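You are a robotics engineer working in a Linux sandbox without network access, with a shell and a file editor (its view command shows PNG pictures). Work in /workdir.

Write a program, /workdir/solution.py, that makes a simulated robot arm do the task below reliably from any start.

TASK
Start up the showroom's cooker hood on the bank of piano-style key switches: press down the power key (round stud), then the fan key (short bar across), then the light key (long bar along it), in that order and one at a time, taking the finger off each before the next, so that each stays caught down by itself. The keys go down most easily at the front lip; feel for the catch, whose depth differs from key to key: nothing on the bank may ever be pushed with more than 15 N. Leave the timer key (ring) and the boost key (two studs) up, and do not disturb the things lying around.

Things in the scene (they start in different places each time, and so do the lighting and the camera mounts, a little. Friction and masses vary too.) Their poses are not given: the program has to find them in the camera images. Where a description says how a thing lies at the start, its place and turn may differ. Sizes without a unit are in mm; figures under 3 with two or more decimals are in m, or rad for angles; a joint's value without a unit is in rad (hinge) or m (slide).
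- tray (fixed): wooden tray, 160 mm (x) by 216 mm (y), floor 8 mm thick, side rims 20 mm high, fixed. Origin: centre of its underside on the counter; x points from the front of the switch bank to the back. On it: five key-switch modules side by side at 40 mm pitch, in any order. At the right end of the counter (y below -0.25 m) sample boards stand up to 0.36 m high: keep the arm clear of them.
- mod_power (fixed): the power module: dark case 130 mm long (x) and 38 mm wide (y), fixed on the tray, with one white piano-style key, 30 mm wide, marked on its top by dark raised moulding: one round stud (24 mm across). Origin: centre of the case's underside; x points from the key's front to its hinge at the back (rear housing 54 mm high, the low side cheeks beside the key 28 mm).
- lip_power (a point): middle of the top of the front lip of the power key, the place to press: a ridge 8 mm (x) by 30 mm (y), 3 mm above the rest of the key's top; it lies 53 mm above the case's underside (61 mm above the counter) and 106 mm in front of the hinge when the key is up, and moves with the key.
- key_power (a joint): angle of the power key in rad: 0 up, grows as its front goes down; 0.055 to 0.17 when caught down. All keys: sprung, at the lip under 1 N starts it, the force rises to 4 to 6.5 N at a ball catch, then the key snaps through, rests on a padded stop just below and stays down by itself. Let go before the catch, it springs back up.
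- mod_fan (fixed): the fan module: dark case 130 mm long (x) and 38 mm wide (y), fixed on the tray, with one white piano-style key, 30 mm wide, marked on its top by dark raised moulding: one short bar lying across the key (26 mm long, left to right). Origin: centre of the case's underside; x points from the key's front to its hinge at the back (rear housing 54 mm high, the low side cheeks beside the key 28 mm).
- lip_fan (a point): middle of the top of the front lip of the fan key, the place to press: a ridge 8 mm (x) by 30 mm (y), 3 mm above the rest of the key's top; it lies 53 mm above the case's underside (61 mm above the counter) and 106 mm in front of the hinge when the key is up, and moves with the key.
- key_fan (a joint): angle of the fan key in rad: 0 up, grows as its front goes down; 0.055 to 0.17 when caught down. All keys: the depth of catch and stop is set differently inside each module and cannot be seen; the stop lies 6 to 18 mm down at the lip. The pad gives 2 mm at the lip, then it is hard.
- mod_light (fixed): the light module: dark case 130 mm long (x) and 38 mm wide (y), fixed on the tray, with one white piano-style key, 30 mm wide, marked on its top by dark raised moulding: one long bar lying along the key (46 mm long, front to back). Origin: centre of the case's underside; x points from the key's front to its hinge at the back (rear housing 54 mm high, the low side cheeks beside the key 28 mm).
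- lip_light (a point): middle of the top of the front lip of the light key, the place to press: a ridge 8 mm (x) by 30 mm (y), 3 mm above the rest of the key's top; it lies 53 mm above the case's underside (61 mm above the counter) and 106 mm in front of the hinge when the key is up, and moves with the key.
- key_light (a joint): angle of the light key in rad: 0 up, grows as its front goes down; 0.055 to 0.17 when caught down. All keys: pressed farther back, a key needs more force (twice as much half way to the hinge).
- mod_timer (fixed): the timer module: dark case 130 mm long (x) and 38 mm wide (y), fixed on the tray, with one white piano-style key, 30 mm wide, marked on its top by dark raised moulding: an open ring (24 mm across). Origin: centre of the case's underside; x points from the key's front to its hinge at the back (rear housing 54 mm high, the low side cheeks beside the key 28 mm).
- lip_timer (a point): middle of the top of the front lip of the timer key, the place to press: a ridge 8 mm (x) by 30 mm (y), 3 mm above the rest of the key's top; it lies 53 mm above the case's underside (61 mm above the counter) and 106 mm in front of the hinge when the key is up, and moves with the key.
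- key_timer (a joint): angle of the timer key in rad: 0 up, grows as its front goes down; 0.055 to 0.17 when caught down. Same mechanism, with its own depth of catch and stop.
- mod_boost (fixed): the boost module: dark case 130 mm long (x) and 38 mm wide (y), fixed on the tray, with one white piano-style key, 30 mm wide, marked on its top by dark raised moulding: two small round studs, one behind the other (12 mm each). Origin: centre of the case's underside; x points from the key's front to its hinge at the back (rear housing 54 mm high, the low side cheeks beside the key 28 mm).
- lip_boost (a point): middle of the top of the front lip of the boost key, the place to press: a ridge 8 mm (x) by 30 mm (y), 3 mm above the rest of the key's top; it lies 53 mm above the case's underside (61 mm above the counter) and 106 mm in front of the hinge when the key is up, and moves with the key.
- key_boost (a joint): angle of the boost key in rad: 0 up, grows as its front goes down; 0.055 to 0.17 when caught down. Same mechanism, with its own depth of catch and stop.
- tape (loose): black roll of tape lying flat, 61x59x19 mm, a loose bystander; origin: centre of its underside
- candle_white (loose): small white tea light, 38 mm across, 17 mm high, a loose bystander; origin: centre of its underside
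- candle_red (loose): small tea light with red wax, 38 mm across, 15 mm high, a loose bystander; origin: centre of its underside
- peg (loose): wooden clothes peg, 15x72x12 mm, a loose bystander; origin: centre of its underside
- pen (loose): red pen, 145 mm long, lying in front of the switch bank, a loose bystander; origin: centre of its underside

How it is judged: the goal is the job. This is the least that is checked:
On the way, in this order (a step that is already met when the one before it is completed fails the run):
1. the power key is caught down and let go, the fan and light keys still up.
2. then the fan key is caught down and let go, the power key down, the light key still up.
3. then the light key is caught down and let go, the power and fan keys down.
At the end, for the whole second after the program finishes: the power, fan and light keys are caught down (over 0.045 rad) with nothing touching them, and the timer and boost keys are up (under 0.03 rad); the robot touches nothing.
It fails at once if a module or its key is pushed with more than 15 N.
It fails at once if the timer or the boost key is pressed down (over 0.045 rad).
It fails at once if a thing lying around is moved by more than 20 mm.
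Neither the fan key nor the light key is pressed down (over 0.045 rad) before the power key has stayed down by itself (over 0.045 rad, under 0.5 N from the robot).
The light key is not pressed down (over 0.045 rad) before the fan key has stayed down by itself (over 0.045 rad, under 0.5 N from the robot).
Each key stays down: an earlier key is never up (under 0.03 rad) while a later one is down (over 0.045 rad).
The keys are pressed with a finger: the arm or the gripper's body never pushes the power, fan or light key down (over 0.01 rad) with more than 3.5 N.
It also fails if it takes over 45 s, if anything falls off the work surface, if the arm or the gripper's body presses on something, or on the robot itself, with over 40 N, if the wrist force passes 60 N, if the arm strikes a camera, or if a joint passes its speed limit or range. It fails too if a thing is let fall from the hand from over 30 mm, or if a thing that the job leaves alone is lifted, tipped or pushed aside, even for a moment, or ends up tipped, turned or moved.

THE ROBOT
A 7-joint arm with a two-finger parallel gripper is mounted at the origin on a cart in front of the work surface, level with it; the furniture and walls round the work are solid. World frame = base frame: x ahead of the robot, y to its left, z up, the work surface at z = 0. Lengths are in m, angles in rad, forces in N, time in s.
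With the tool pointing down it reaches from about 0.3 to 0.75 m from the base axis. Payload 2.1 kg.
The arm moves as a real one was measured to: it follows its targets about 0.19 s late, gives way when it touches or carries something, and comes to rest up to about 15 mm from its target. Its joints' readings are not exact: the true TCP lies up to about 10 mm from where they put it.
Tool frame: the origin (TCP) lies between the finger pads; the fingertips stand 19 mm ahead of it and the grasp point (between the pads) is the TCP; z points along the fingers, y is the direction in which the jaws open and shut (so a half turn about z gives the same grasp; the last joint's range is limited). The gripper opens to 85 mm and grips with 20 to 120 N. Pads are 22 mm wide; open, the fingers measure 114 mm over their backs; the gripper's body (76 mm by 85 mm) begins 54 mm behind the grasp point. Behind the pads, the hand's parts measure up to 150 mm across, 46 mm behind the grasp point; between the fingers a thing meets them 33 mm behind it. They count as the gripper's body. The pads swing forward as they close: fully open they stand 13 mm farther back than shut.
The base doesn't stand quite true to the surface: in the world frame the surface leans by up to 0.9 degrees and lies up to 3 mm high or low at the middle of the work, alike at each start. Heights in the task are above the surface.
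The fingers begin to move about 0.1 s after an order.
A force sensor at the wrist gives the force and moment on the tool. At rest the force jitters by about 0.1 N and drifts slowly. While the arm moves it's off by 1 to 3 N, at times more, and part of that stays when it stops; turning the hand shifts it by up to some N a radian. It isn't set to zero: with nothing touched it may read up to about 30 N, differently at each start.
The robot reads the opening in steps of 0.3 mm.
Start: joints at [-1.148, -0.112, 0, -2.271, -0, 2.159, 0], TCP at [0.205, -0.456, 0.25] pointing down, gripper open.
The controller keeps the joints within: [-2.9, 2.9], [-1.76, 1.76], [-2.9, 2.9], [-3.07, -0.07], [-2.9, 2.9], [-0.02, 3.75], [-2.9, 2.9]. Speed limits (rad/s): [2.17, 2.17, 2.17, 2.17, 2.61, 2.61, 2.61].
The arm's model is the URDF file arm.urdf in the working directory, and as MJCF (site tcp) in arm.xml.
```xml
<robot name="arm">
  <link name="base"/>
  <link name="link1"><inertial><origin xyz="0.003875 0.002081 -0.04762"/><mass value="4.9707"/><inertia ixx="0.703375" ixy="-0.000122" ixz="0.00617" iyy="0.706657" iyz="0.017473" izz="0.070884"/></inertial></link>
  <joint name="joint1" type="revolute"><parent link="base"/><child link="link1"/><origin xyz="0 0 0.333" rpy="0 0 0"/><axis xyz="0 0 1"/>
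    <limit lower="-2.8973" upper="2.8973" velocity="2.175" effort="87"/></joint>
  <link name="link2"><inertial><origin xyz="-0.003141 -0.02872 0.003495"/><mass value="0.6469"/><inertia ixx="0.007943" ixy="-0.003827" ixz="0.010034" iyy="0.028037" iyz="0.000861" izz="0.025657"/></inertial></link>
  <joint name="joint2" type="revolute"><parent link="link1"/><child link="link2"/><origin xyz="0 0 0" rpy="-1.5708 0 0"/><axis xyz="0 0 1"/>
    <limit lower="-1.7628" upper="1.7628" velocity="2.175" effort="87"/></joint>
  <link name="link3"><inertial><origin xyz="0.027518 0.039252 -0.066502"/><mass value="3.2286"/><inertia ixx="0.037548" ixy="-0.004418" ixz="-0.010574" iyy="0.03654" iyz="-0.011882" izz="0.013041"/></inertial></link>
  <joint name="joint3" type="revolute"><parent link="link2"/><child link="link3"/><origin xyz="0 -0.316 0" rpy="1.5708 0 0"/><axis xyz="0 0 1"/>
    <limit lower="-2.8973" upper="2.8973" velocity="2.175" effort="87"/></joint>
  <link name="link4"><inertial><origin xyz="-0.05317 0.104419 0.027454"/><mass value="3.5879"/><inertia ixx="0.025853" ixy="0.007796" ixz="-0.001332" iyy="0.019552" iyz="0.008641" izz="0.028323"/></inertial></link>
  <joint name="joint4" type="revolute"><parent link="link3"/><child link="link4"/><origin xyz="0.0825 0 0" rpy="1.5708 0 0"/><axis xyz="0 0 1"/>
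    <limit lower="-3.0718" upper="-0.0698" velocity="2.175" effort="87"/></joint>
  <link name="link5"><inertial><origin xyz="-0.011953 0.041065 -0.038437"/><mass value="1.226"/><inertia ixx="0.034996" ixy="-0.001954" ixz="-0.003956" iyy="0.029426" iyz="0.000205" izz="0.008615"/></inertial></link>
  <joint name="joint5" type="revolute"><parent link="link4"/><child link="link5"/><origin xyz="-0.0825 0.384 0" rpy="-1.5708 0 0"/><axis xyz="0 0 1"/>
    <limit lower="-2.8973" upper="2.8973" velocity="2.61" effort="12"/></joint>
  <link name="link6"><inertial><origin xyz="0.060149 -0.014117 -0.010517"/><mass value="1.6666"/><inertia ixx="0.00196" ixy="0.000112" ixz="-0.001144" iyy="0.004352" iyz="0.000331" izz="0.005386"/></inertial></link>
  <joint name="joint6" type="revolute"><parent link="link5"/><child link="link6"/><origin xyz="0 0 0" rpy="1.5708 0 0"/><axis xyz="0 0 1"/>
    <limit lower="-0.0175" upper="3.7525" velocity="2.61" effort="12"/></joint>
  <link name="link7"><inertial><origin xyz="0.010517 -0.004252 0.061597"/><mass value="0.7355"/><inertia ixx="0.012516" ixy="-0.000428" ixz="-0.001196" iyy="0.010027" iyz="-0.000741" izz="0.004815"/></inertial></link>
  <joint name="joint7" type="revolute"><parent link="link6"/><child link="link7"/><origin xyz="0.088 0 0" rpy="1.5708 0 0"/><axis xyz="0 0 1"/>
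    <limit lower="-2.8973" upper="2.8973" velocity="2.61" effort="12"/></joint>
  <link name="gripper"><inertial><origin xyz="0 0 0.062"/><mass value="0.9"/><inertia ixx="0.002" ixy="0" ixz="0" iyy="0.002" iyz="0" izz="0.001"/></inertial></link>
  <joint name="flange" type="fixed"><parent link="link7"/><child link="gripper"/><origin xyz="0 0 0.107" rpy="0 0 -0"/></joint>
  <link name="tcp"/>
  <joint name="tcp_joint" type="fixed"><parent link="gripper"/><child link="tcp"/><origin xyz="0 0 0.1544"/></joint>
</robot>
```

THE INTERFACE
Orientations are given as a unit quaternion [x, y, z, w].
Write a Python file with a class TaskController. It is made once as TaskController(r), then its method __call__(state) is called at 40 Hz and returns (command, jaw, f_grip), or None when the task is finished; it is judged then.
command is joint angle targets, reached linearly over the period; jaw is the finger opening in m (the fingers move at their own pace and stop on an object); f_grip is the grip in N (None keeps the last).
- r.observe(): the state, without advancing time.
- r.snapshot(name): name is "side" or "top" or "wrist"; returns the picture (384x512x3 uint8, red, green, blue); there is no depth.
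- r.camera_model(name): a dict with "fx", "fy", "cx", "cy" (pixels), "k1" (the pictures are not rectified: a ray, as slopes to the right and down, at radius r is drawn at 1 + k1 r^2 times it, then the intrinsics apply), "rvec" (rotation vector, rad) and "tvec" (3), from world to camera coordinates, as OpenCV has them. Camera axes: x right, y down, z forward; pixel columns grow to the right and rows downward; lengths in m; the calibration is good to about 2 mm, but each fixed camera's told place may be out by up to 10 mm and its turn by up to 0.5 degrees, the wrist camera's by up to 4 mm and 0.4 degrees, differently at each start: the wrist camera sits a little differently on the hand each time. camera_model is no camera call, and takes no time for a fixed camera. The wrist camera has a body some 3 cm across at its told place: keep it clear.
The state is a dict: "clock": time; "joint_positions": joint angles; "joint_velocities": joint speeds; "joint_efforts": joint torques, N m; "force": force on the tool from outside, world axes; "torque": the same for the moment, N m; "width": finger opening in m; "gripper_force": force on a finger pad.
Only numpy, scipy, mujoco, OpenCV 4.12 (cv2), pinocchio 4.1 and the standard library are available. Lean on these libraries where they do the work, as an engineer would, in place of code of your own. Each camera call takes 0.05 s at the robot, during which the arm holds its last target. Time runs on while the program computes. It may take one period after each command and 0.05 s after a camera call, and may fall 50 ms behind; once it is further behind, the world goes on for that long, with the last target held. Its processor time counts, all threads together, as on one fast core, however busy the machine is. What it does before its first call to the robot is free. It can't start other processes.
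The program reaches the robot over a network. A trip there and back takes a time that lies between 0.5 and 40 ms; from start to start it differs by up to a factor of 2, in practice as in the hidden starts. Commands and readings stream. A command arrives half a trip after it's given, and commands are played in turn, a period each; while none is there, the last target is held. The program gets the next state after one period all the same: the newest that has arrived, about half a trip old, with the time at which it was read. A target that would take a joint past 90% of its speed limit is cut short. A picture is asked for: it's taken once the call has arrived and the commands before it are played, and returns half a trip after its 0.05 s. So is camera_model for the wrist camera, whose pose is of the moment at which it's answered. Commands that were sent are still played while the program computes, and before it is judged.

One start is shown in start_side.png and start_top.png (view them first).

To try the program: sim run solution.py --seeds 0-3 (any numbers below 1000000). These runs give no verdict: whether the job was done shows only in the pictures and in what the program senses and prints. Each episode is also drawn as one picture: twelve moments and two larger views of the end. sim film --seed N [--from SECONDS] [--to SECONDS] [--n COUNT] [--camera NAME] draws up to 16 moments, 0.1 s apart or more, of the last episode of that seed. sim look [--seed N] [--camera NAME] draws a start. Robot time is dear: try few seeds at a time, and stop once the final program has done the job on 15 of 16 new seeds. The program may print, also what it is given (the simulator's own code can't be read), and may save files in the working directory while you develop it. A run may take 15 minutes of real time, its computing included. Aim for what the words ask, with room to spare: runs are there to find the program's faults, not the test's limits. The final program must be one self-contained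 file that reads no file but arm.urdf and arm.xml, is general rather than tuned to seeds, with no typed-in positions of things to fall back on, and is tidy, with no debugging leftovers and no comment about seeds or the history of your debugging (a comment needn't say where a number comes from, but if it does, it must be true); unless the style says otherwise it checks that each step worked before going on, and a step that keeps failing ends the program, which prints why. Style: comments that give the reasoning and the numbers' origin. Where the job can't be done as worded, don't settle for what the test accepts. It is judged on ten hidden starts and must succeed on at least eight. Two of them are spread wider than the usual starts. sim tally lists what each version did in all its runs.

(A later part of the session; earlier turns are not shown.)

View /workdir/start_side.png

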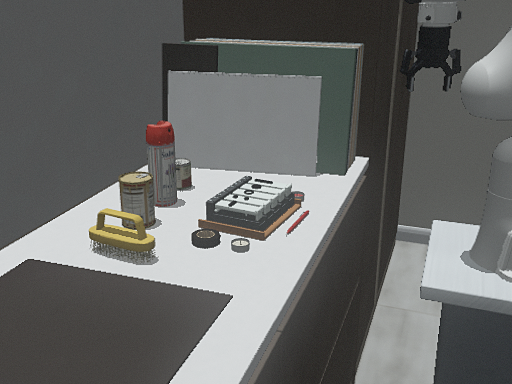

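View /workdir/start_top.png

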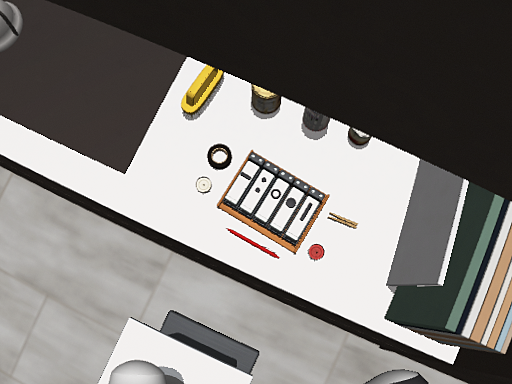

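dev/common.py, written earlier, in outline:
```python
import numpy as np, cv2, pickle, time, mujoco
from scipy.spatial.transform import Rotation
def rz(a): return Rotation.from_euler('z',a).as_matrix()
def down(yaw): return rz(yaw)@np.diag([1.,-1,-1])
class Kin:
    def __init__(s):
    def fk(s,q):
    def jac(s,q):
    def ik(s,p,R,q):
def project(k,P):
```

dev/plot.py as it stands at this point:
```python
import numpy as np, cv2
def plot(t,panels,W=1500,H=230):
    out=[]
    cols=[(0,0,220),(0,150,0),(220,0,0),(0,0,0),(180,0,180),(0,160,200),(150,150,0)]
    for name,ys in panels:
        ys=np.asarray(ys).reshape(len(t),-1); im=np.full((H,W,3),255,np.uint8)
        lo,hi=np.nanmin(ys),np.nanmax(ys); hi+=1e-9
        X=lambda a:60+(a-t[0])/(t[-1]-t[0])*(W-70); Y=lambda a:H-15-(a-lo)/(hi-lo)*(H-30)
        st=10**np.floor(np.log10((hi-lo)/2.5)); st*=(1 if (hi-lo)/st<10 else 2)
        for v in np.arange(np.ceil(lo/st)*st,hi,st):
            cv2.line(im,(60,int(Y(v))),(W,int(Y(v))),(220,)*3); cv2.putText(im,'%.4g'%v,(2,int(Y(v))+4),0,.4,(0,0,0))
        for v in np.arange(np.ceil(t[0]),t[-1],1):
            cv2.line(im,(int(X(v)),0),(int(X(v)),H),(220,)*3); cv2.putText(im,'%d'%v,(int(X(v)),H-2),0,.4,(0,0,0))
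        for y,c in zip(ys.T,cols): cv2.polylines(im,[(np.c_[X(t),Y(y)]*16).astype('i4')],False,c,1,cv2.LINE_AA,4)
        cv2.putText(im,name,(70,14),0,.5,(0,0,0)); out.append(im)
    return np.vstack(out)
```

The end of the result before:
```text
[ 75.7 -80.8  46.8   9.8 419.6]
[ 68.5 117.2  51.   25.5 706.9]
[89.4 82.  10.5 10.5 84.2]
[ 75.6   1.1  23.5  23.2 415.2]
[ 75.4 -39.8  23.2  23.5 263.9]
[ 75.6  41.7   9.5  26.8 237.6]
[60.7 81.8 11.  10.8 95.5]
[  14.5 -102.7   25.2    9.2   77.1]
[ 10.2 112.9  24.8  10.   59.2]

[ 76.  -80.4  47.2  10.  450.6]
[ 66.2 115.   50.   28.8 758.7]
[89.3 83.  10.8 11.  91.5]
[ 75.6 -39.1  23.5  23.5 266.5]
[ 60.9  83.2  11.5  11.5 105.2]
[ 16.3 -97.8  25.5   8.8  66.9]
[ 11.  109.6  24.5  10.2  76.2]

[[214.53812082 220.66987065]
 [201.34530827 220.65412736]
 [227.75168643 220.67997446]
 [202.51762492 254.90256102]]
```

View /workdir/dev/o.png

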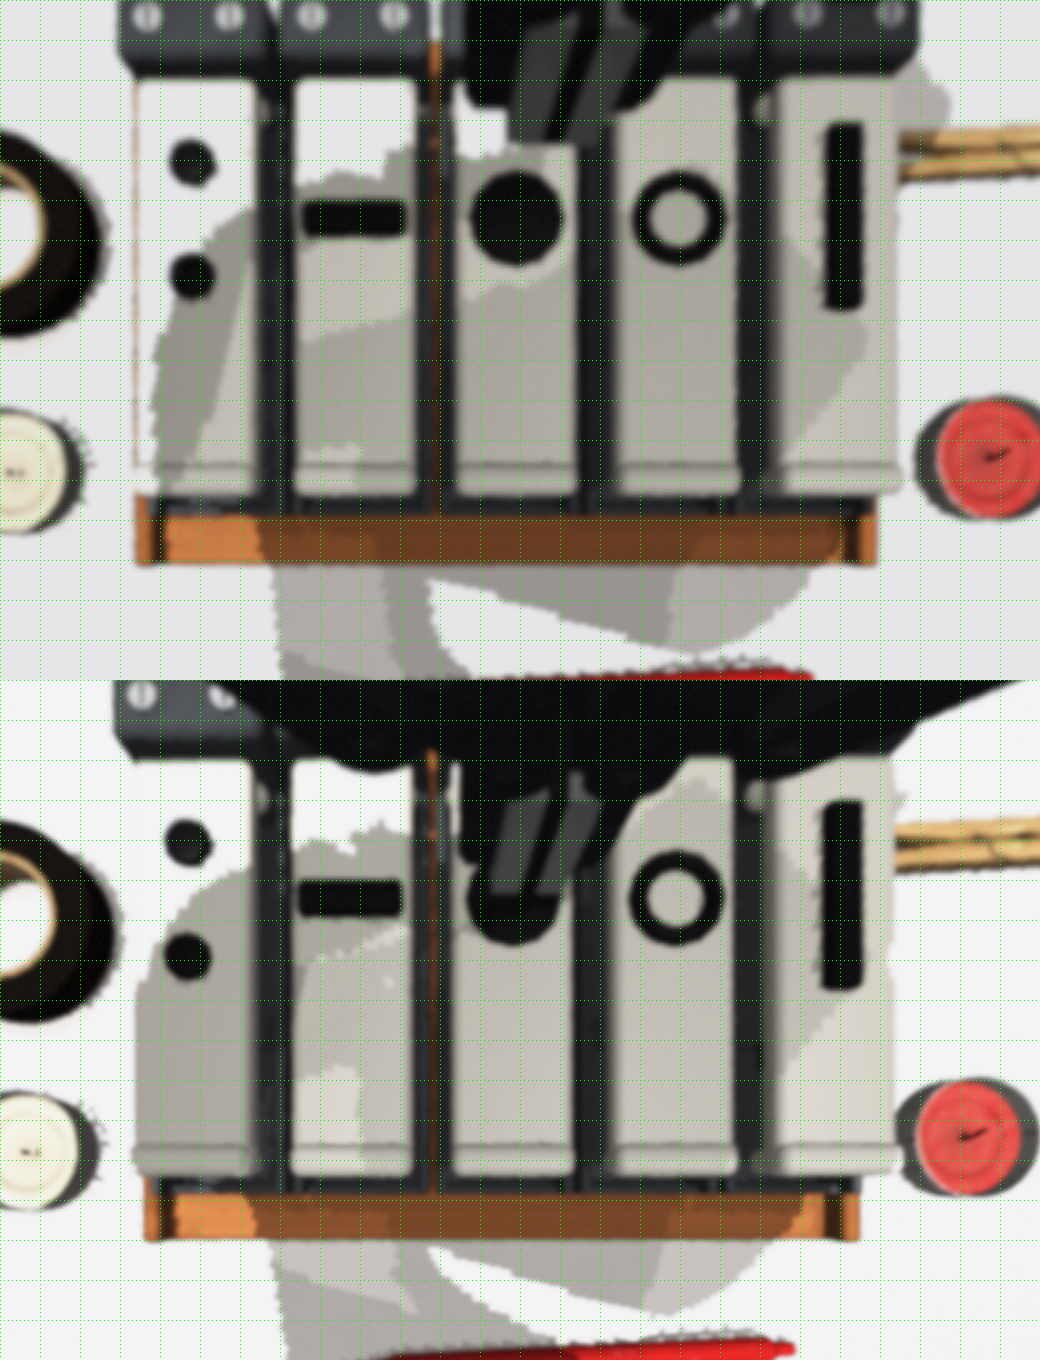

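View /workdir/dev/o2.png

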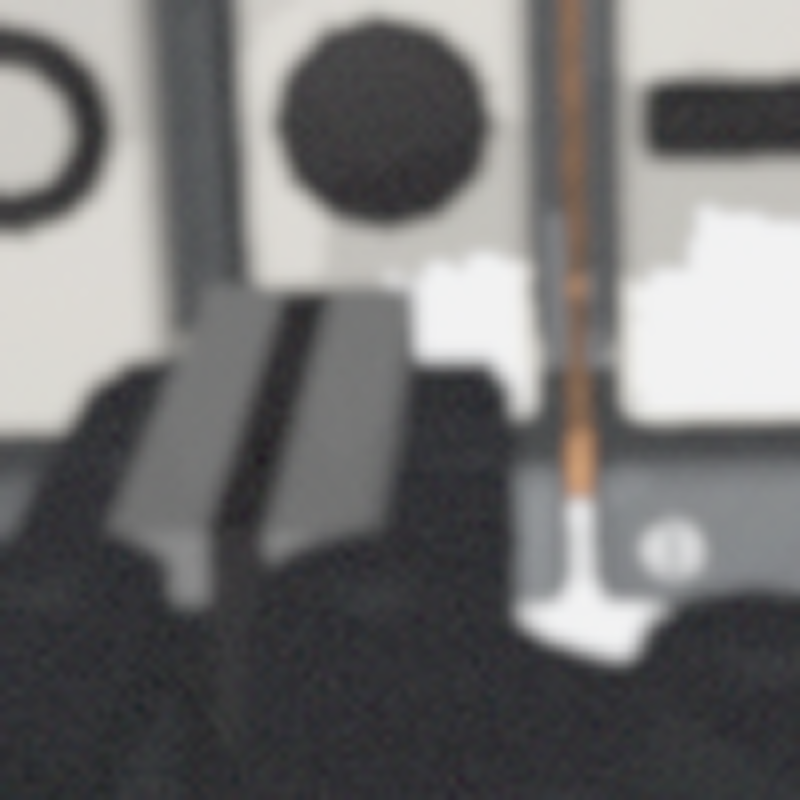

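```bash
cd /workdir; cat > dev/head.py <<'E'
"""Press the power, fan and light keys of a cooker hood's switch bank, in turn.

1. The top camera gives the bank's place roughly (its told place may be 10 mm
   out, and a cupboard may hide the back of the keys).
2. The wrist camera reads the five marks and locates the bank relative to the
   fingertips, so that most of the arm's and the cameras' errors cancel.
3. The shut fingers press each lip slowly and feel for the catch.
4. After letting go, they come down once more to feel that the key stayed down.

Units: m, rad, N, s. "Given" marks a number from the task's description.
"""
from collections import deque
from dataclasses import dataclass

import cv2
import mujoco
import numpy as np
from scipy.optimize import least_squares
from scipy.spatial.transform import Rotation

DT = 0.025                  # given: 40 Hz
ORDER = ("power", "fan", "light")

# The bank. Its frame starts on top of the middle key's lip; x runs to the hinges.
PITCH = 0.040               # given
KEY_WIDTH = 0.030           # given
LIP_HEIGHT = 0.061          # given: above the counter
KEY_FRONT = -0.004          # given: the lip is 8 mm deep
KEY_BACK = 0.099            # measured in wrist pictures, as is MARK_X
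MARK_X = 0.064              # middle of every mark
MARK_Z = -0.002             # the marks stand a little proud of a top 3 mm below the lip
SLOTS = PITCH * np.arange(-2, 3)

# The hand.
TIP = 0.019                 # given: fingertips ahead of the TCP
PAD_WIDTH = 0.022           # given
TIP_THICKNESS = 0.014       # both pads together, measured in wrist pictures
GRIP = 40.0                 # keeps the fingers shut as one stiff finger
LAG = 0.19                  # given: the arm follows its targets this late


class Failure(Exception):
    """A step that did not work; the message says why."""


def turn(yaw):
    return Rotation.from_euler("z", yaw).as_matrix()


@dataclass
class Bank:
    origin: np.ndarray
    yaw: float

    def point(self, x, y, z):
        """World coordinates of a point, or of arrays of points, of the bank's frame."""
        return np.stack(np.broadcast_arrays(x, y, z), -1) @ turn(self.yaw).T + self.origin


# ---------------------------------------------------------------- seeing

class Camera:
    def __init__(self, model):
        self.rotation = Rotation.from_rotvec(np.array(model["rvec"])).as_matrix()
        self.shift = np.array(model["tvec"], float)
        self.focal = np.array([model["fx"], model["fy"]])
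        self.centre = np.array([model["cx"], model["cy"]])
        self.k1 = model["k1"]

    def project(self, points):
        """Pixels of world points (cv2.projectPoints is too slow for whole maps)."""
        seen = points @ self.rotation.T + self.shift
        slope = seen[..., :2] / seen[..., 2:]
        radius2 = (slope ** 2).sum(-1, keepdims=True)
        return slope * (1 + self.k1 * radius2) * self.focal + self.centre

    def whiteness(self, picture, points):
        """The darkest colour channel at a grid of world points: wood counts as dark."""
        pixels = self.project(points).astype(np.float32)
        return cv2.remap(picture.min(2).astype(np.float32), pixels, None, cv2.INTER_LINEAR)


def grid(x0, x1, y0, y1, step):
    return np.meshgrid(np.arange(x0, x1 + step / 2, step),
                       np.arange(y0, y1 + step / 2, step), indexing="ij")


def find_keys(picture, camera, region, extent, turns):
    """Best match for five white stripes in a dark surround, at the keys' height.

    The search covers `extent` (x0, x1, y0, y1) and `turns` in the frame `region`.
    """
    step, half = 0.002, 0.124           # the template holds the bank at any turn
    x, y = grid(extent[0] - half, extent[1] + half, extent[2] - half, extent[3] + half, step)
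    plan = camera.whiteness(picture, region.point(x, y, MARK_Z))
    u, v = grid(-half, half, -half, half, step)
    middle = (KEY_FRONT + KEY_BACK) / 2
    matches = []
    for angle in turns:
        along = np.cos(angle) * u + np.sin(angle) * v + middle
        across = np.cos(angle) * v - np.sin(angle) * u
        cases = (along > KEY_FRONT - 0.012) & (along < KEY_BACK + 0.012) & (abs(across) < 2.5 * PITCH)
        keys = (cases & (along > KEY_FRONT) & (along < KEY_BACK)
                & (abs((across + PITCH / 2) % PITCH - PITCH / 2) < KEY_WIDTH / 2))
        template = (cases * (keys - keys[cases].mean())).astype(np.float32)
        scores = cv2.matchTemplate(plan, template / abs(template).sum(), cv2.TM_CCORR)
        _, score, _, (column, row) = cv2.minMaxLoc(scores)
        matches.append((score, angle, extent[0] + row * step, extent[2] + column * step))
    _, angle, x, y = max(matches)
    origin = region.point(x - middle * np.cos(angle), y - middle * np.sin(angle), 0)
    return Bank(origin, region.yaw + angle)


def mark_templates(step):
    """The five marks, dark on white. Outer sizes are given; the bars' thickness,
    the ring's hole and the studs' spacing were measured in wrist pictures."""
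    x, y = grid(-0.026, 0.026, -0.013, 0.013, step)
    radius = np.hypot(x, y)
    shapes = {"power": radius < 0.012,
              "fan": (abs(x) < 0.0045) & (abs(y) < 0.013),
              "light": (abs(x) < 0.023) & (abs(y) < 0.0045),
              "timer": (radius < 0.012) & (radius > 0.007),
              "boost": np.hypot(abs(x) - 0.014, y) < 0.006}
    return {name: cv2.GaussianBlur((~dark).astype(np.float32), None, 0.0007 / step)
            for name, dark in shapes.items()}


def read_marks(picture, camera, rough):
    """Name the keys and fit the bank to their marks. Returns (bank, {name: y})."""
    step, slack = 0.0005, 0.007
    templates = mark_templates(step)
    names, pixels = [], []
    for slot in SLOTS:
        # Clipping at the level of the key's darkest bare part wipes out shadows.
        bare = camera.whiteness(picture, rough.point(
            *grid(0.012, 0.032, slot - 0.008, slot + 0.008, 0.002), MARK_Z))
        x, y = grid(-0.026 - slack, 0.026 + slack, -0.013 - slack, 0.013 + slack, step)
        patch = camera.whiteness(picture, rough.point(MARK_X + x, slot + y, MARK_Z))
        patch = np.minimum(patch, np.float32(np.percentile(bare, 10)))
        matches = []
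        for name, template in templates.items():
            _, score, _, at = cv2.minMaxLoc(cv2.matchTemplate(patch, template, cv2.TM_CCOEFF_NORMED))
            matches.append((score, name, at))
        score, name, (column, row) = max(matches)
        if score < 0.7:
            raise Failure(f"a key's mark is unreadable (match {score:.2f})")
        names.append(name)
        pixels.append(camera.project(
            rough.point(MARK_X + row * step - slack, slot + column * step - slack, MARK_Z)))
    if len(set(names)) < len(SLOTS):
        raise Failure(f"the marks are not all different: {names}")

    # The known pitch gives the range; the bank is taken as level (given: within 0.9 degrees).
    def misfit(pose):
        return (camera.project(Bank(pose[:3], pose[3]).point(MARK_X, SLOTS, MARK_Z)) - pixels).ravel()

    fit = least_squares(misfit, np.r_[rough.origin, rough.yaw])
    if abs(fit.fun).max() > 2.5:
        raise Failure(f"the marks lie {abs(fit.fun).max():.1f} pixels off an even row")
    return Bank(fit.x[:3], fit.x[3]), dict(zip(names, SLOTS))


def align_with_fingertips(camera, pictures, tcp, hand):
    """Shift the wrist camera so that it puts the fingertips where they are seen.

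    The fingers stay dark in every picture while the background changes, so the
    brightest value of each pixel leaves their silhouette. Returns whether the
    tips were found; if not, the told mount (given: within 4 mm) stays.
    """
    edge = tcp + hand @ [-PAD_WIDTH / 2, 0, TIP]    # the tips' edge that faces the camera
    told = camera.project(edge)
    scale = camera.focal[0] / (camera.rotation @ edge + camera.shift)[2]    # pixels per m
    reach = int(0.016 * scale)                      # half the tips, plus the mount's error
    corner = np.round(told).astype(int) - reach
    window = np.max(pictures, (0, 3))[corner[1]:corner[1] + 2 * reach, corner[0]:corner[0] + 2 * reach]
    dark = window < 0.55 * np.median(window[0])
    top = np.argmax(dark.sum(1) > 0.5 * TIP_THICKNESS * scale)
    columns = np.flatnonzero(dark[top + 1])
    if top == 0 or len(columns) == 0 or abs(np.ptp(columns) / scale - TIP_THICKNESS) > 0.003:
        return False
    offset = (corner + [columns.mean(), top - 0.5] - told) / scale
    if np.linalg.norm(offset) > 0.009:
        return False
    camera.shift[:2] += offset
    return True


# ---------------------------------------------------------------- moving

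class Arm:
    """Holds the fingertips at a goal, pointing down, despite the joints' friction."""

    def __init__(self, state):
        self.model = mujoco.MjModel.from_xml_path("arm.xml")
        self.data = mujoco.MjData(self.model)
        self.command = np.array(state["joint_positions"])
        self.sense(state)
        self.goal = self.tip.copy()
        self.yaw = np.arctan2(self.hand[1, 0], self.hand[0, 0])
        self.trim = np.zeros(6)         # added to the goal: position, rotation vector
        self.pressing = False
        self.past = deque([(self.tip, self.hand)], maxlen=round(LAG / DT) + 2)

    def forward(self, joints):
        self.data.qpos[:] = joints
        mujoco.mj_kinematics(self.model, self.data)
        return self.data.site("tcp").xpos.copy(), self.data.site("tcp").xmat.reshape(3, 3).copy()

    def sense(self, state):
        self.tcp, self.hand = self.forward(state["joint_positions"])
        self.tip = self.tcp + TIP * self.hand[:, 2]

    def inverse(self, tcp, hand):
        """Newton steps from the last command; joint 3 stays at 0 to fix the elbow."""
        joints, jacobian = self.command.copy(), np.zeros((7, 7))
        jacobian[6, 2] = 1
        for _ in range(3):
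            at, turned = self.forward(joints)
            mujoco.mj_comPos(self.model, self.data)
            mujoco.mj_jacSite(self.model, self.data, jacobian[:3], jacobian[3:6], self.model.site("tcp").id)
            error = np.r_[tcp - at, Rotation.from_matrix(hand @ turned.T).as_rotvec(), -joints[2]]
            joints += np.linalg.solve(jacobian, error)
        low, high = self.model.jnt_range.T
        return np.clip(joints, low + 0.05, high - 0.05)

    def step(self):
        """The next joint targets. Friction leaves the arm some mm short, so the miss
        against the goal of LAG ago is integrated; a gain of 2/s keeps that loop well
        damped. Height is left out while pressing, where the miss is the push."""
        hand = turn(self.yaw) @ np.diag([1.0, -1.0, -1.0])
        self.past.append((self.goal.copy(), hand))
        due_tip, due_hand = self.past[0]
        miss = np.r_[due_tip - self.tip, Rotation.from_matrix(due_hand @ self.hand.T).as_rotvec()]
        if self.pressing:
            miss[2] = 0
        if np.linalg.norm(self.goal - due_tip) < 0.04 * LAG:    # at speed the miss is mostly lag
            limit = np.repeat([0.02, 0.06], 3)
            self.trim = np.clip(self.trim + 2.0 * DT * miss, -limit, limit)
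        hand = Rotation.from_rotvec(self.trim[3:]).as_matrix() @ hand
        self.command = self.inverse(self.goal + self.trim[:3] - TIP * hand[:, 2], hand)
        return self.command

E
cat dev/head.py > dev/probe2.py; cat >> dev/probe2.py <<'E'
import pickle,time
class TaskController:
    def __init__(s,r):
        s.r=r; s.arm=Arm(r.observe()); s.log=[]; s.pics=[]; s.g=s.run(); s.tag=''
    def __call__(s,st):
        s.st=st; s.arm.sense(st)
        try: next(s.g)
        except (StopIteration,Failure) as e:
            print(repr(e));pickle.dump((s.log,s.pics),open('/workdir/dev/p2_%d.pkl'%time.time_ns(),'wb')); return None
        q=s.arm.step()
        s.log.append(dict(st,q=q.copy(),tag=s.tag,goal=s.arm.goal.copy(),tip=s.arm.tip,trim=s.arm.trim.copy()))
        return q,0.,40.
    def go(s,p,yaw,T,pics=None):
        a_=s.arm;p0,y0=a_.goal.copy(),a_.yaw;n=int(T/DT)
        for i in range(1,n+1):
            t=i/n;a=t**3*(10-15*t+6*t*t)
            a_.goal=p0+a*(p-p0);a_.yaw=y0+a*(yaw-y0)
            if pics is not None and i%14==0: pics.append(s.r.snapshot('wrist'))
            yield
    def wait(s,T):
        for i in range(int(T/DT)): yield
    def snap(s,c='wrist'):
        s.pics.append((s.r.snapshot(c),s.r.camera_model(c),s.st)); return s.pics[-1][0],Camera(s.pics[-1][1])
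    def run(s):
        a=s.arm
        b=find_keys(*s.snap('top'),Bank(np.array([0,0,LIP_HEIGHT]),0.),(.35,.75,-.3,.3),np.radians(np.arange(-60,61,3)));print(b)
        yield
        yield from s.go(np.array([.27,-.15,.24]),-.4,1.5)
        pics=[]
        yield from s.go(b.point(.08,0,.10),b.yaw,1.6,pics)
        yield from s.wait(.7); im,cam=s.snap(); s.pics.append(pics)
        sh=cam.shift.copy();print(align_with_fingertips(cam,pics+[im],a.tcp,a.hand),cam.shift-sh)
        b=find_keys(im,cam,b,(.015,.08,-.03,.03),np.radians(np.arange(-6,7,1.5)));print(b)
        b,slots=read_marks(im,cam,b);print(b,slots)
        for name,v in zip(ORDER,(.006,.010,.010)):
            h=b.point(0,slots[name],.015)
            yield from s.go(h,b.yaw,1.3)
            yield from s.wait(.8)
            F=[]
            for i in range(10): F.append(s.st['force']); yield
            F0=np.mean(F,0); a.pressing=True; s.tag=name
            while s.st['force'][2]-F0[2]<9 and a.goal[2]>h[2]-.06:
                a.goal[2]-=v*DT; yield
            if name=='power':
                while a.goal[2]<h[2]-.005: a.goal[2]+=.015*DT; yield
            yield from s.go(h,b.yaw,.6)
            a.pressing=False;s.tag=''
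            yield from s.wait(.3)
E
sim run dev/probe2.py --seeds 20
cat > dev/a3.py <<'E'
import sys;sys.path.insert(0,'dev')
from common import *
from plot import plot
import glob
f=sys.argv[1] if len(sys.argv)>1 else sorted(glob.glob('dev/p2_*'))[-1]
log,pics=pickle.load(open(f,'rb'))[:2]
log=[l for l in log if l['clock']>5]
t=np.array([l['clock'] for l in log]);g=lambda k:np.array([l[k] for l in log])
P,C,F=g('tip'),g('goal'),g('force')
cv2.imwrite('dev/o.png',plot(t,[('z',np.minimum(np.c_[P[:,2],C[:,2]]*1e3,90)),('F',F-F[0]),('err',np.clip((P-C)[:,:2]*1e3,-6,6)),('trim',g('trim')[:,:3]*1e3),('rtrim',g('trim')[:,3:])],W=1800,H=280))
E
python dev/a3.py
```

View /workdir/dev/o.png

```text
seed 20: ran (34.65 s, 0.15 s of it while the program computed)
  peaks (forces smoothed over 0.04 s; joint_speed as a share of its limit): {'wrist_N': 11.39, 'joint_speed': 0.44}
  printed:
    Bank(origin=array([ 0.45411852, -0.0482939 ,  0.061     ]), yaw=np.float64(0.2617993877991494))
    True [0.0012044 0.0028145 0.       ]
    Bank(origin=array([ 0.46277718, -0.04390327,  0.061     ]), yaw=np.float64(0.2617993877991494))
    Bank(origin=array([ 0.46295036, -0.04301761,  0.06519306]), yaw=np.float64(0.2738624917741026)) {'fan': np.float64(-0.08), 'light': np.float64(-0.04), 'boost': np.float64(0.0), 'power': np.float64(0.04), 'timer': np.float64(0.08)}
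    StopIteration()
seed 20 drawn, picture: /workdir/pics/film_6_20.png
1 run
```

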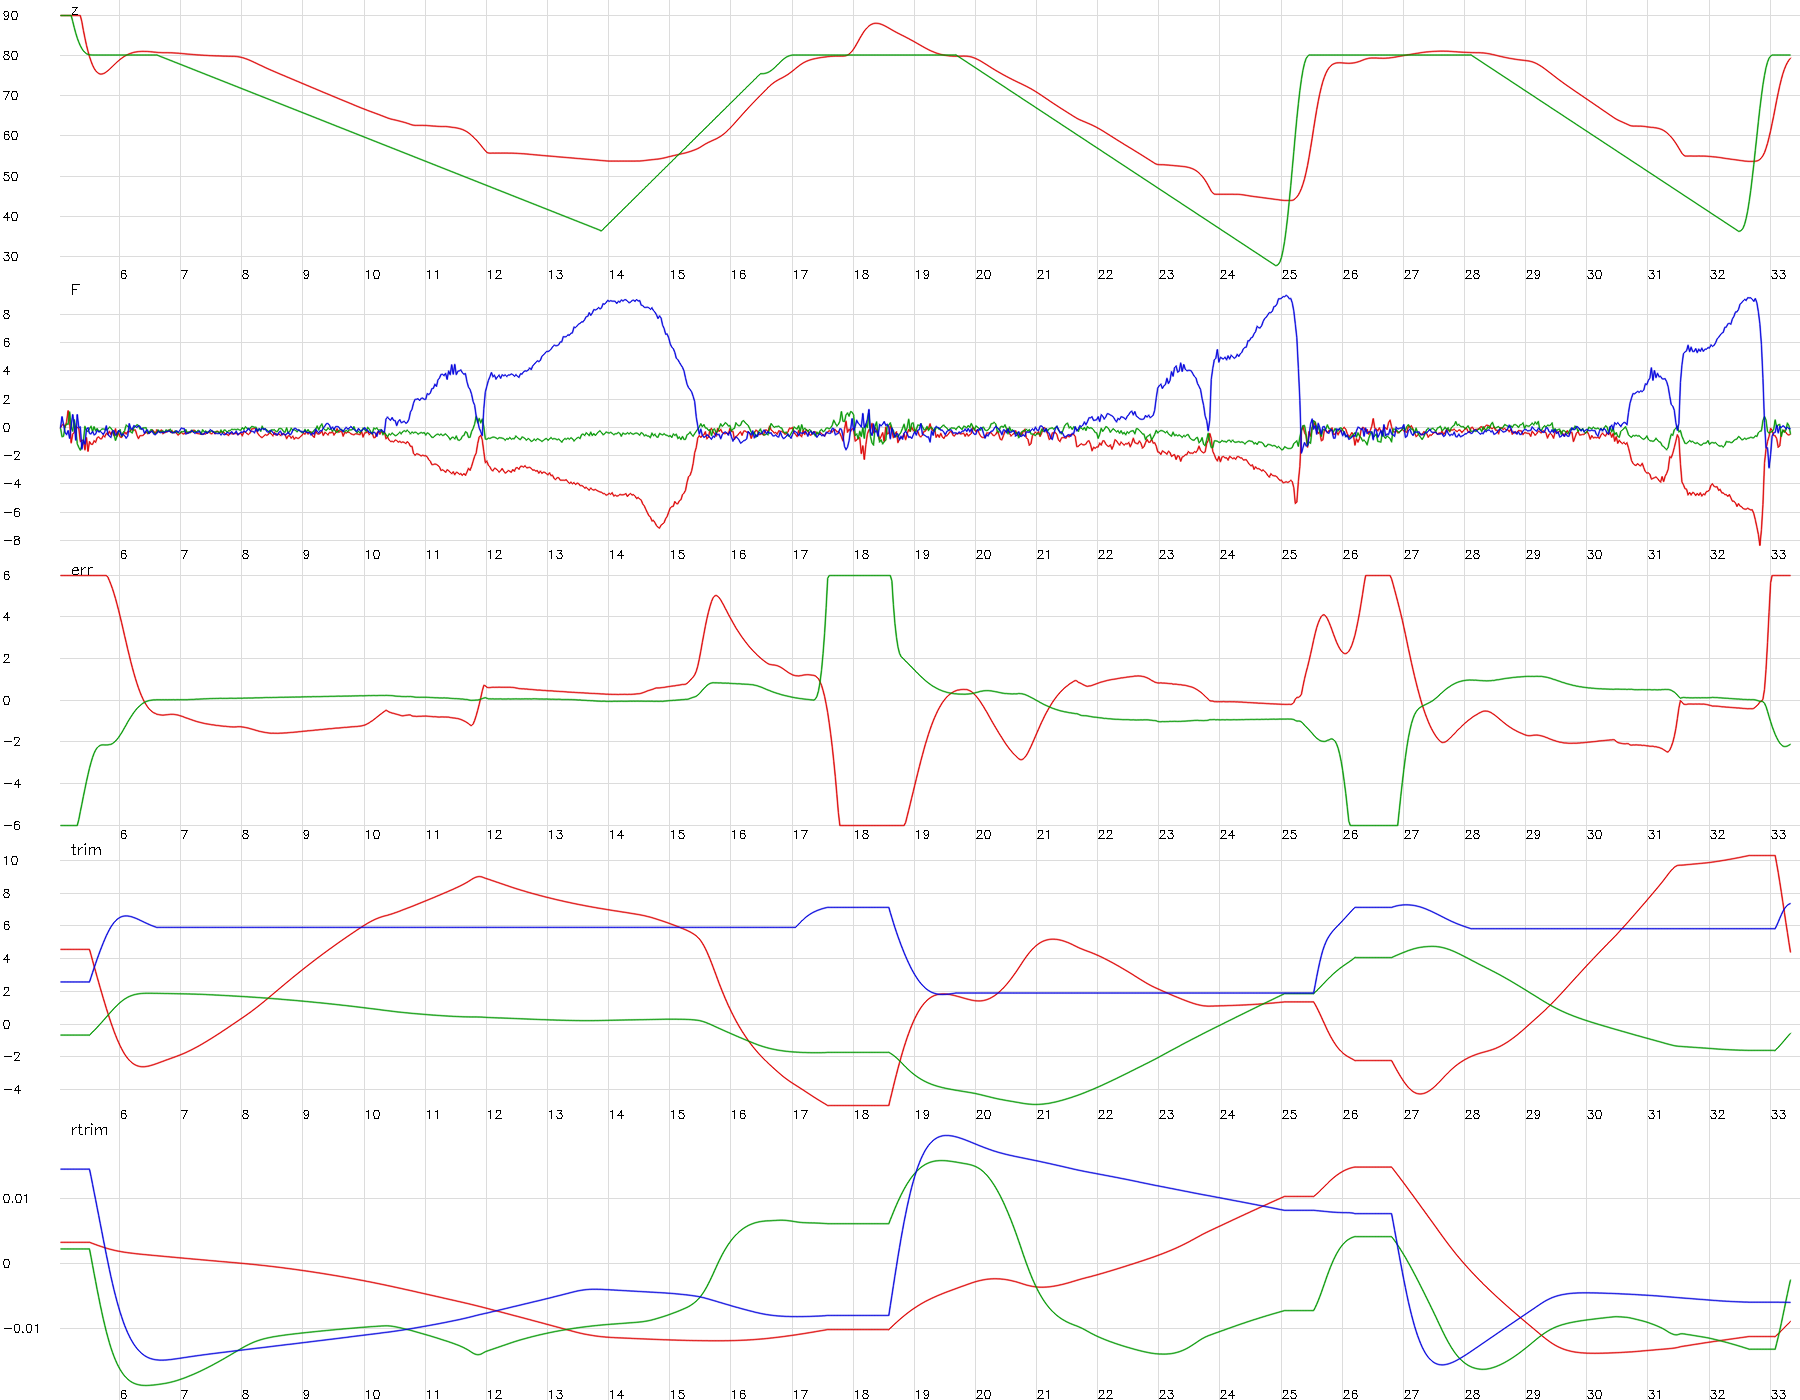

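```bash
cd /workdir; python - <<'E'
h=open('dev/head.py').read()
def rep(a,b):
    global h
    assert h.count(a)==1,a
    h=h.replace(a,b)
rep('''4. After letting go, they come down once more to feel that the key stayed down.''',
'''4. After letting go, they dip past the catch's height once more: if nothing
   resists there, the key has stayed down by itself.''')
rep('''ORDER = ("power", "fan", "light")
''','''ORDER = ("power", "fan", "light")
TRIES = 3
''')
rep('''LAG = 0.19                  # given: the arm follows its targets this late
''','''LAG = 0.19                  # given: the arm follows its targets this late

# Fingertip places. The sample boards stand at y < -0.25 (given) on a counter that
# begins at x = 0.35 (measured), so the hand passes them over the gap before it.
BOARDS_Y = -0.25
PAST_BOARDS = np.array([0.27, BOARDS_Y + 0.10, 0.20])
VIEWPOINT = (0.08, 0, 0.10)  # bank frame: the fingers hide only what lies behind the marks
HOVER = 0.020               # above the lips; the arm sags up to 10 mm in a move (measured)

# Pressing. The arm gives about 2 mm per N (measured), so at PRESS_SPEED the force
# grows by some 6 N/s, and by about 1 N more while the arm answers a reversal.
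APPROACH_SPEED = 0.030
PRESS_SPEED = 0.012
SLOW_ZONE = 0.008           # above the lip: covers the lag and the error in height
DEEPEST = 0.026             # given: 18 mm to the stop, 2 mm of pad; the rest is margin
CONTACT = 2.5               # above a key's spring (1 N, given), below any catch (4 N, given)
FORCE_CAP = 11.0            # in all; above any catch (6.5 N, given) plus friction, below 15 N
BUMP = 14.0                 # in a free move; the sensor is then off by 3 N and more (given)
''')
rep('''def read_marks(picture, camera, rough):
    """Name the keys and fit the bank to their marks. Returns (bank, {name: y})."""''',
'''def read_marks(picture, camera, rough, down):
    """Name the keys and fit the bank to the marks of those not named in `down`.

    Returns the bank and each key's y in it.
    """''')
rep('''    def misfit(pose):
        return (camera.project(Bank(pose[:3], pose[3]).point(MARK_X, SLOTS, MARK_Z)) - pixels).ravel()
''','''    up = [name not in down for name in names]

    def misfit(pose):
        marks = Bank(pose[:3], pose[3]).point(MARK_X, SLOTS, MARK_Z)
        return (camera.project(marks) - pixels)[up].ravel()
''')
i=h.index('class Arm:')
h=h[:i]+'''class Arm:
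    """Holds the fingertips at a goal, pointing down, despite the joints' friction."""

    def __init__(self, state):
        self.model = mujoco.MjModel.from_xml_path("arm.xml")
        self.data = mujoco.MjData(self.model)
        self.command = np.array(state["joint_positions"])
        self.forces = deque(maxlen=10)
        self.zero = np.array(state["force"])
        self.sense(state)
        self.goal = self.tip.copy()
        self.yaw = np.arctan2(self.hand[1, 0], self.hand[0, 0])
        self.trim = np.zeros(6)         # added to the goal: position, rotation vector
        self.pressing = False
        # The goals on their way: the lag, and about two periods for the network.
        self.past = deque([(self.tip, self.hand)], maxlen=round(LAG / DT) + 2)

    def forward(self, joints):
        self.data.qpos[:] = joints
        mujoco.mj_kinematics(self.model, self.data)
        site = self.data.site("tcp")
        return site.xpos.copy(), site.xmat.reshape(3, 3).copy()

    def inverse(self, tcp, hand):
        """Newton steps from the last command; joint 3 stays at 0 to fix the elbow."""
        joints, jacobian = self.command.copy(), np.zeros((7, 7))
        jacobian[6, 2] = 1
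        for _ in range(3):
            at, turned = self.forward(joints)
            mujoco.mj_comPos(self.model, self.data)
            mujoco.mj_jacSite(self.model, self.data, jacobian[:3], jacobian[3:6],
                              self.model.site("tcp").id)
            error = np.r_[tcp - at, Rotation.from_matrix(hand @ turned.T).as_rotvec(), -joints[2]]
            joints += np.linalg.solve(jacobian, error)
        low, high = self.model.jnt_range.T
        return np.clip(joints, low + 0.05, high - 0.05)

    def sense(self, state):
        self.tcp, self.hand = self.forward(state["joint_positions"])
        self.tip = self.tcp + TIP * self.hand[:, 2]
        self.forces.append(np.array(state["force"]))
        # Three readings calm the noise yet keep a key's snap, some 0.2 s long (measured).
        self.load = np.mean(list(self.forces)[-3:], 0) - self.zero

    def tare(self):
        """Call only when the arm has been still and free for a quarter of a second."""
        self.zero = np.mean(self.forces, 0)

    def step(self):
        """The next joint targets.

        Friction leaves the arm some mm short, so the miss against the goal that is
        now due is integrated; at 2/s that loop stays well damped despite the lag.
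        """
        hand = turn(self.yaw) @ np.diag([1.0, -1.0, -1.0])
        self.past.append((self.goal.copy(), hand))
        due_tip, due_hand = self.past[0]
        miss = np.r_[due_tip - self.tip, Rotation.from_matrix(due_hand @ self.hand.T).as_rotvec()]
        if self.pressing:
            miss[2] = 0                 # the miss in height is what makes the push
            if self.load[2] > CONTACT:
                # The pads cling to the key. Give way sideways (1 mm per N) instead of
                # dragging at it, since that force counts towards the 15 N too.
                miss = np.r_[0.001 * self.load[:2], np.zeros(4)]
        if np.linalg.norm(self.goal - due_tip) < 0.008:     # at speed the miss is mostly lag
            limit = np.repeat([0.02, 0.06], 3)
            self.trim = np.clip(self.trim + 2.0 * DT * miss, -limit, limit)
        hand = Rotation.from_rotvec(self.trim[3:]).as_matrix() @ hand
        self.command = self.inverse(self.goal + self.trim[:3] - TIP * hand[:, 2], hand)
        return self.command


# ---------------------------------------------------------------- the job

class TaskController:
    """The job is written as generators that yield once per control period."""

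    def __init__(self, r):
        self.robot = r
        self.arm = Arm(r.observe())
        self.bank = None
        self.slots = {}
        self.down = []                  # keys felt to have stayed down
        self.pictures = []              # from the wrist, for the fingers' silhouette
        self.job = self.run()

    def __call__(self, state):
        self.arm.sense(state)
        try:
            next(self.job)
        except StopIteration:
            return None
        return self.arm.step(), 0.0, GRIP

    def run(self):
        try:
            yield from self.approach()
            yield from self.survey()
            for name in ORDER:
                yield from self.switch_on(name)
            yield from self.move(self.bank.point(0, 0, 0.05), self.bank.yaw, 0.9)
            print("Done: the power, fan and light keys are caught down.")
        except Failure as failure:
            print(f"Stopped: {failure}")
            yield from self.lift(self.arm.tip[2] + 0.03)
        yield from self.wait(0.4)

    def approach(self):
        """Find the bank from above, within reach (given), and go round the boards."""
        picture, camera = self.robot.snapshot("top"), Camera(self.robot.camera_model("top"))
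        self.bank = find_keys(picture, camera, Bank(np.array([0, 0, LIP_HEIGHT]), 0.0),
                              (0.3, 0.75, BOARDS_Y, 0.35), np.radians(np.arange(-60, 61, 3)))
        yield from self.move(PAST_BOARDS, (self.arm.yaw + self.bank.yaw) / 2, 1.5)

    def survey(self):
        """Read the marks and locate the bank with the wrist camera."""
        for _ in range(TRIES):
            yield from self.move(self.bank.point(*VIEWPOINT), self.bank.yaw, 1.6, filming=True)
            yield from self.settle()
            picture, camera = self.robot.snapshot("wrist"), Camera(self.robot.camera_model("wrist"))
            self.arm.sense(self.robot.observe())
            if not align_with_fingertips(camera, self.pictures, self.arm.tcp, self.arm.hand):
                print("Fingertips not made out; using the wrist camera's told place.")
            # The top camera's and the arm's errors add up to some 30 mm (given).
            self.bank = find_keys(picture, camera, self.bank, (0, 0.096, -0.048, 0.048),
                                  np.radians(np.arange(-6, 7, 1.5)))
            try:
                self.bank, self.slots = read_marks(picture, camera, self.bank, self.down)
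            except Failure as failure:
                print(f"Survey failed: {failure}")
            else:
                print("Keys from left to right:", ", ".join(reversed(self.slots)))
                return
        raise Failure(f"the keys could not be made out in {TRIES} looks")

    def switch_on(self, name):
        for attempt in range(TRIES):
            if attempt:
                yield from self.survey()
            lip = self.bank.point(0, self.slots[name], 0)
            yield from self.move(lip + [0, 0, HOVER], self.bank.yaw, 1.1)
            yield from self.settle()
            try:
                yield from self.press(name, lip)
                self.down.append(name)
            except Failure as failure:
                print(f"Pressing the {name} key failed: {failure}")
            yield from self.lift(lip[2] + HOVER)
            if name in self.down:
                return
        raise Failure(f"the {name} key was not caught in {TRIES} tries")

    def press(self, name, lip):
        """Press through the catch, let go, and feel that the key stays down."""
        arm = self.arm
        # The catch: the force peaks, then halves while the finger sinks on.
        peak, catch = 0.0, lip[2]
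        while not (peak > CONTACT + 0.5 and arm.load[2] < peak / 2 and arm.tip[2] < catch - 0.001):
            yield from self.sink(lip)
            if arm.load[2] > peak and arm.tip[2] < lip[2] + SLOW_ZONE:
                peak, catch = arm.load[2], arm.tip[2]
        # The stop: follow the key until it resists again, and no harder.
        while arm.load[2] < CONTACT + 0.5:
            yield from self.sink(lip)
        stop = arm.tip[2]

        # Had the key sprung back, its catch would now bar the way to the stop.
        yield from self.lift(catch + 0.006)
        yield from self.wait(0.3)
        arm.tare()
        while arm.tip[2] > (catch + stop) / 2:
            yield from self.sink(lip)
            if arm.load[2] > CONTACT:
                raise Failure("it did not stay down")
        print(f"The {name} key stays down: catch of {peak:.1f} N at {1000 * (lip[2] - catch):.1f} mm, "
              f"stop at {1000 * (lip[2] - stop):.1f} mm.")

    def sink(self, lip):
        """One guarded period of lowering the fingertips on a key."""
        arm = self.arm
        force, depth = np.linalg.norm(arm.load), lip[2] - arm.tip[2]
        if force > FORCE_CAP:
            raise Failure(f"blocked with {force:.1f} N at {1000 * depth:.1f} mm")
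        if depth > DEEPEST:
            raise Failure("no catch and stop within the key's travel")
        if arm.tip[2] - arm.goal[2] > 0.04:     # twice what FORCE_CAP would explain
            raise Failure("the arm does not follow")
        if depth > 0 and np.linalg.norm((arm.tip - lip)[:2]) > 0.010:
            raise Failure("the finger strayed from the lip")
        arm.pressing = True
        arm.goal[2] -= DT * (PRESS_SPEED if depth > -SLOW_ZONE else APPROACH_SPEED)
        yield

    def lift(self, height):
        """Straight up until the fingertips are within 3 mm of `height`."""
        arm = self.arm
        for _ in range(round(2.5 / DT)):
            if arm.tip[2] > height - 0.003:
                break
            arm.goal[2] = min(arm.goal[2] + 0.08 * DT, height)
            if arm.goal[2] == height:
                arm.pressing = False
            yield
        arm.pressing = False

    def move(self, goal, yaw, duration, filming=False):
        """A straight minimum-jerk move through free space."""
        arm = self.arm
        start, start_yaw = arm.goal.copy(), arm.yaw
        periods = round(duration / DT)
        for period in range(1, periods + 1):
            t = period / periods
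            share = t ** 3 * (10 - 15 * t + 6 * t * t)
            arm.goal = start + share * (goal - start)
            arm.yaw = start_yaw + share * (yaw - start_yaw)
            if np.linalg.norm(arm.load) > BUMP:
                arm.goal = arm.tip.copy()
                raise Failure("the hand met something on its way")
            if filming and period % (periods // 5) == 0:
                self.pictures.append(self.robot.snapshot("wrist"))
            yield

    def settle(self):
        """Wait until the fingertips have been near their goal long enough to tare."""
        near = 0
        for _ in range(round(3.0 / DT)):
            yield
            miss = self.arm.tip - self.arm.goal
            near = near + 1 if np.linalg.norm(miss[:2]) < 0.003 and abs(miss[2]) < 0.006 else 0
            if near == self.arm.forces.maxlen:
                self.arm.tare()
                return
        raise Failure("the arm does not come to rest at its goal")

    def wait(self, duration):
        for _ in range(round(duration / DT)):
            yield
'''
open('solution.py','w').write(h)
E
cat > dev/tail.py <<'E'

import pickle,time
_T=TaskController
class _R:
    def __init__(s,r): s.r=r; s.pics=[]
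    def observe(s): return s.r.observe()
    def snapshot(s,n): im=s.r.snapshot(n); s.pics.append([n,im,None]); return im
    def camera_model(s,n): m=s.r.camera_model(n); s.pics[-1][2]=m; return m
class TaskController(_T):
    def __init__(s,r): super().__init__(_R(r)); s.log=[]
    def __call__(s,st):
        o=super().__call__(st); a=s.arm
        s.log.append(dict(st,goal=a.goal.copy(),tip=a.tip,trim=a.trim.copy(),load=a.load,pressing=a.pressing))
        if o is None:
            s.robot.snapshot('wrist'); s.robot.camera_model('wrist')
            f='/workdir/dev/p2_%d.pkl'%time.time_ns(); print(f,s.bank)
            pickle.dump((s.log,s.robot.pics,s.bank.origin,s.bank.yaw,s.slots),open(f,'wb'))
        return o
E
cat solution.py dev/tail.py > dev/logged.py; sim run dev/logged.py --seeds 1,3,21 || sim run dev/logged.py --seeds 1-3
```

```text
seed 1: ran (29.5 s, 0.15 s of it while the program computed)
  peaks (forces smoothed over 0.04 s; joint_speed as a share of its limit): {'wrist_N': 7.18, 'joint_speed': 0.4}
  printed:
    Keys from left to right: power, boost, fan, timer, light
    The power key stays down: catch of 4.6 N at 5.2 mm, stop at 11.6 mm.
    The fan key stays down: catch of 4.4 N at 12.0 mm, stop at 18.8 mm.
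    The light key stays down: catch of 4.8 N at 4.8 mm, stop at 11.2 mm.
    Done: the power, fan and light keys are caught down.
    /workdir/dev/p2_1799224955234830446.pkl Bank(origin=array([ 0.45701162, -0.12536772,  0.06546832]), yaw=np.float64(-0.22597802238862041))
seed 3: ran (29.94 s, 0.17 s of it while the program computed)
  peaks (forces smoothed over 0.04 s; joint_speed as a share of its limit): {'wrist_N': 7.16, 'joint_speed': 0.4}
  printed:
    Fingertips not made out; using the wrist camera's told place.
    Keys from left to right: timer, light, fan, boost, power
    The power key stays down: catch of 4.7 N at 5.3 mm, stop at 11.8 mm.
    The fan key stays down: catch of 5.1 N at 14.1 mm, stop at 20.5 mm.
    The light key stays down: catch of 4.8 N at 13.5 mm, stop at 20.1 mm.
    Done: the power, fan and light keys are caught down.
    /workdir/dev/p2_1799224955733878357.pkl Bank(origin=array([ 0.46959475, -0.00288125,  0.0672975 ]), yaw=np.float64(-0.12021456199239146))
seed 21: ran (29.29 s, 0.17 s of it while the program computed)
  peaks (forces smoothed over 0.04 s; joint_speed as a share of its limit): {'wrist_N': 6.72, 'joint_speed': 0.48}
  printed:
    Keys from left to right: power, light, fan, timer, boost
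    The power key stays down: catch of 4.0 N at 4.7 mm, stop at 11.5 mm.
    The fan key stays down: catch of 4.5 N at 12.7 mm, stop at 18.9 mm.
    The light key stays down: catch of 4.1 N at 5.0 mm, stop at 11.8 mm.
    Done: the power, fan and light keys are caught down.
    /workdir/dev/p2_1799224953669548059.pkl Bank(origin=array([0.52231569, 0.05919465, 0.06555715]), yaw=np.float64(-0.3013152217154655))
seed 1 drawn, picture: /workdir/pics/film_9_1.png
seed 3 drawn, picture: /workdir/pics/film_9_3.png
seed 21 drawn, picture: /workdir/pics/film_9_21.png
3 run
```

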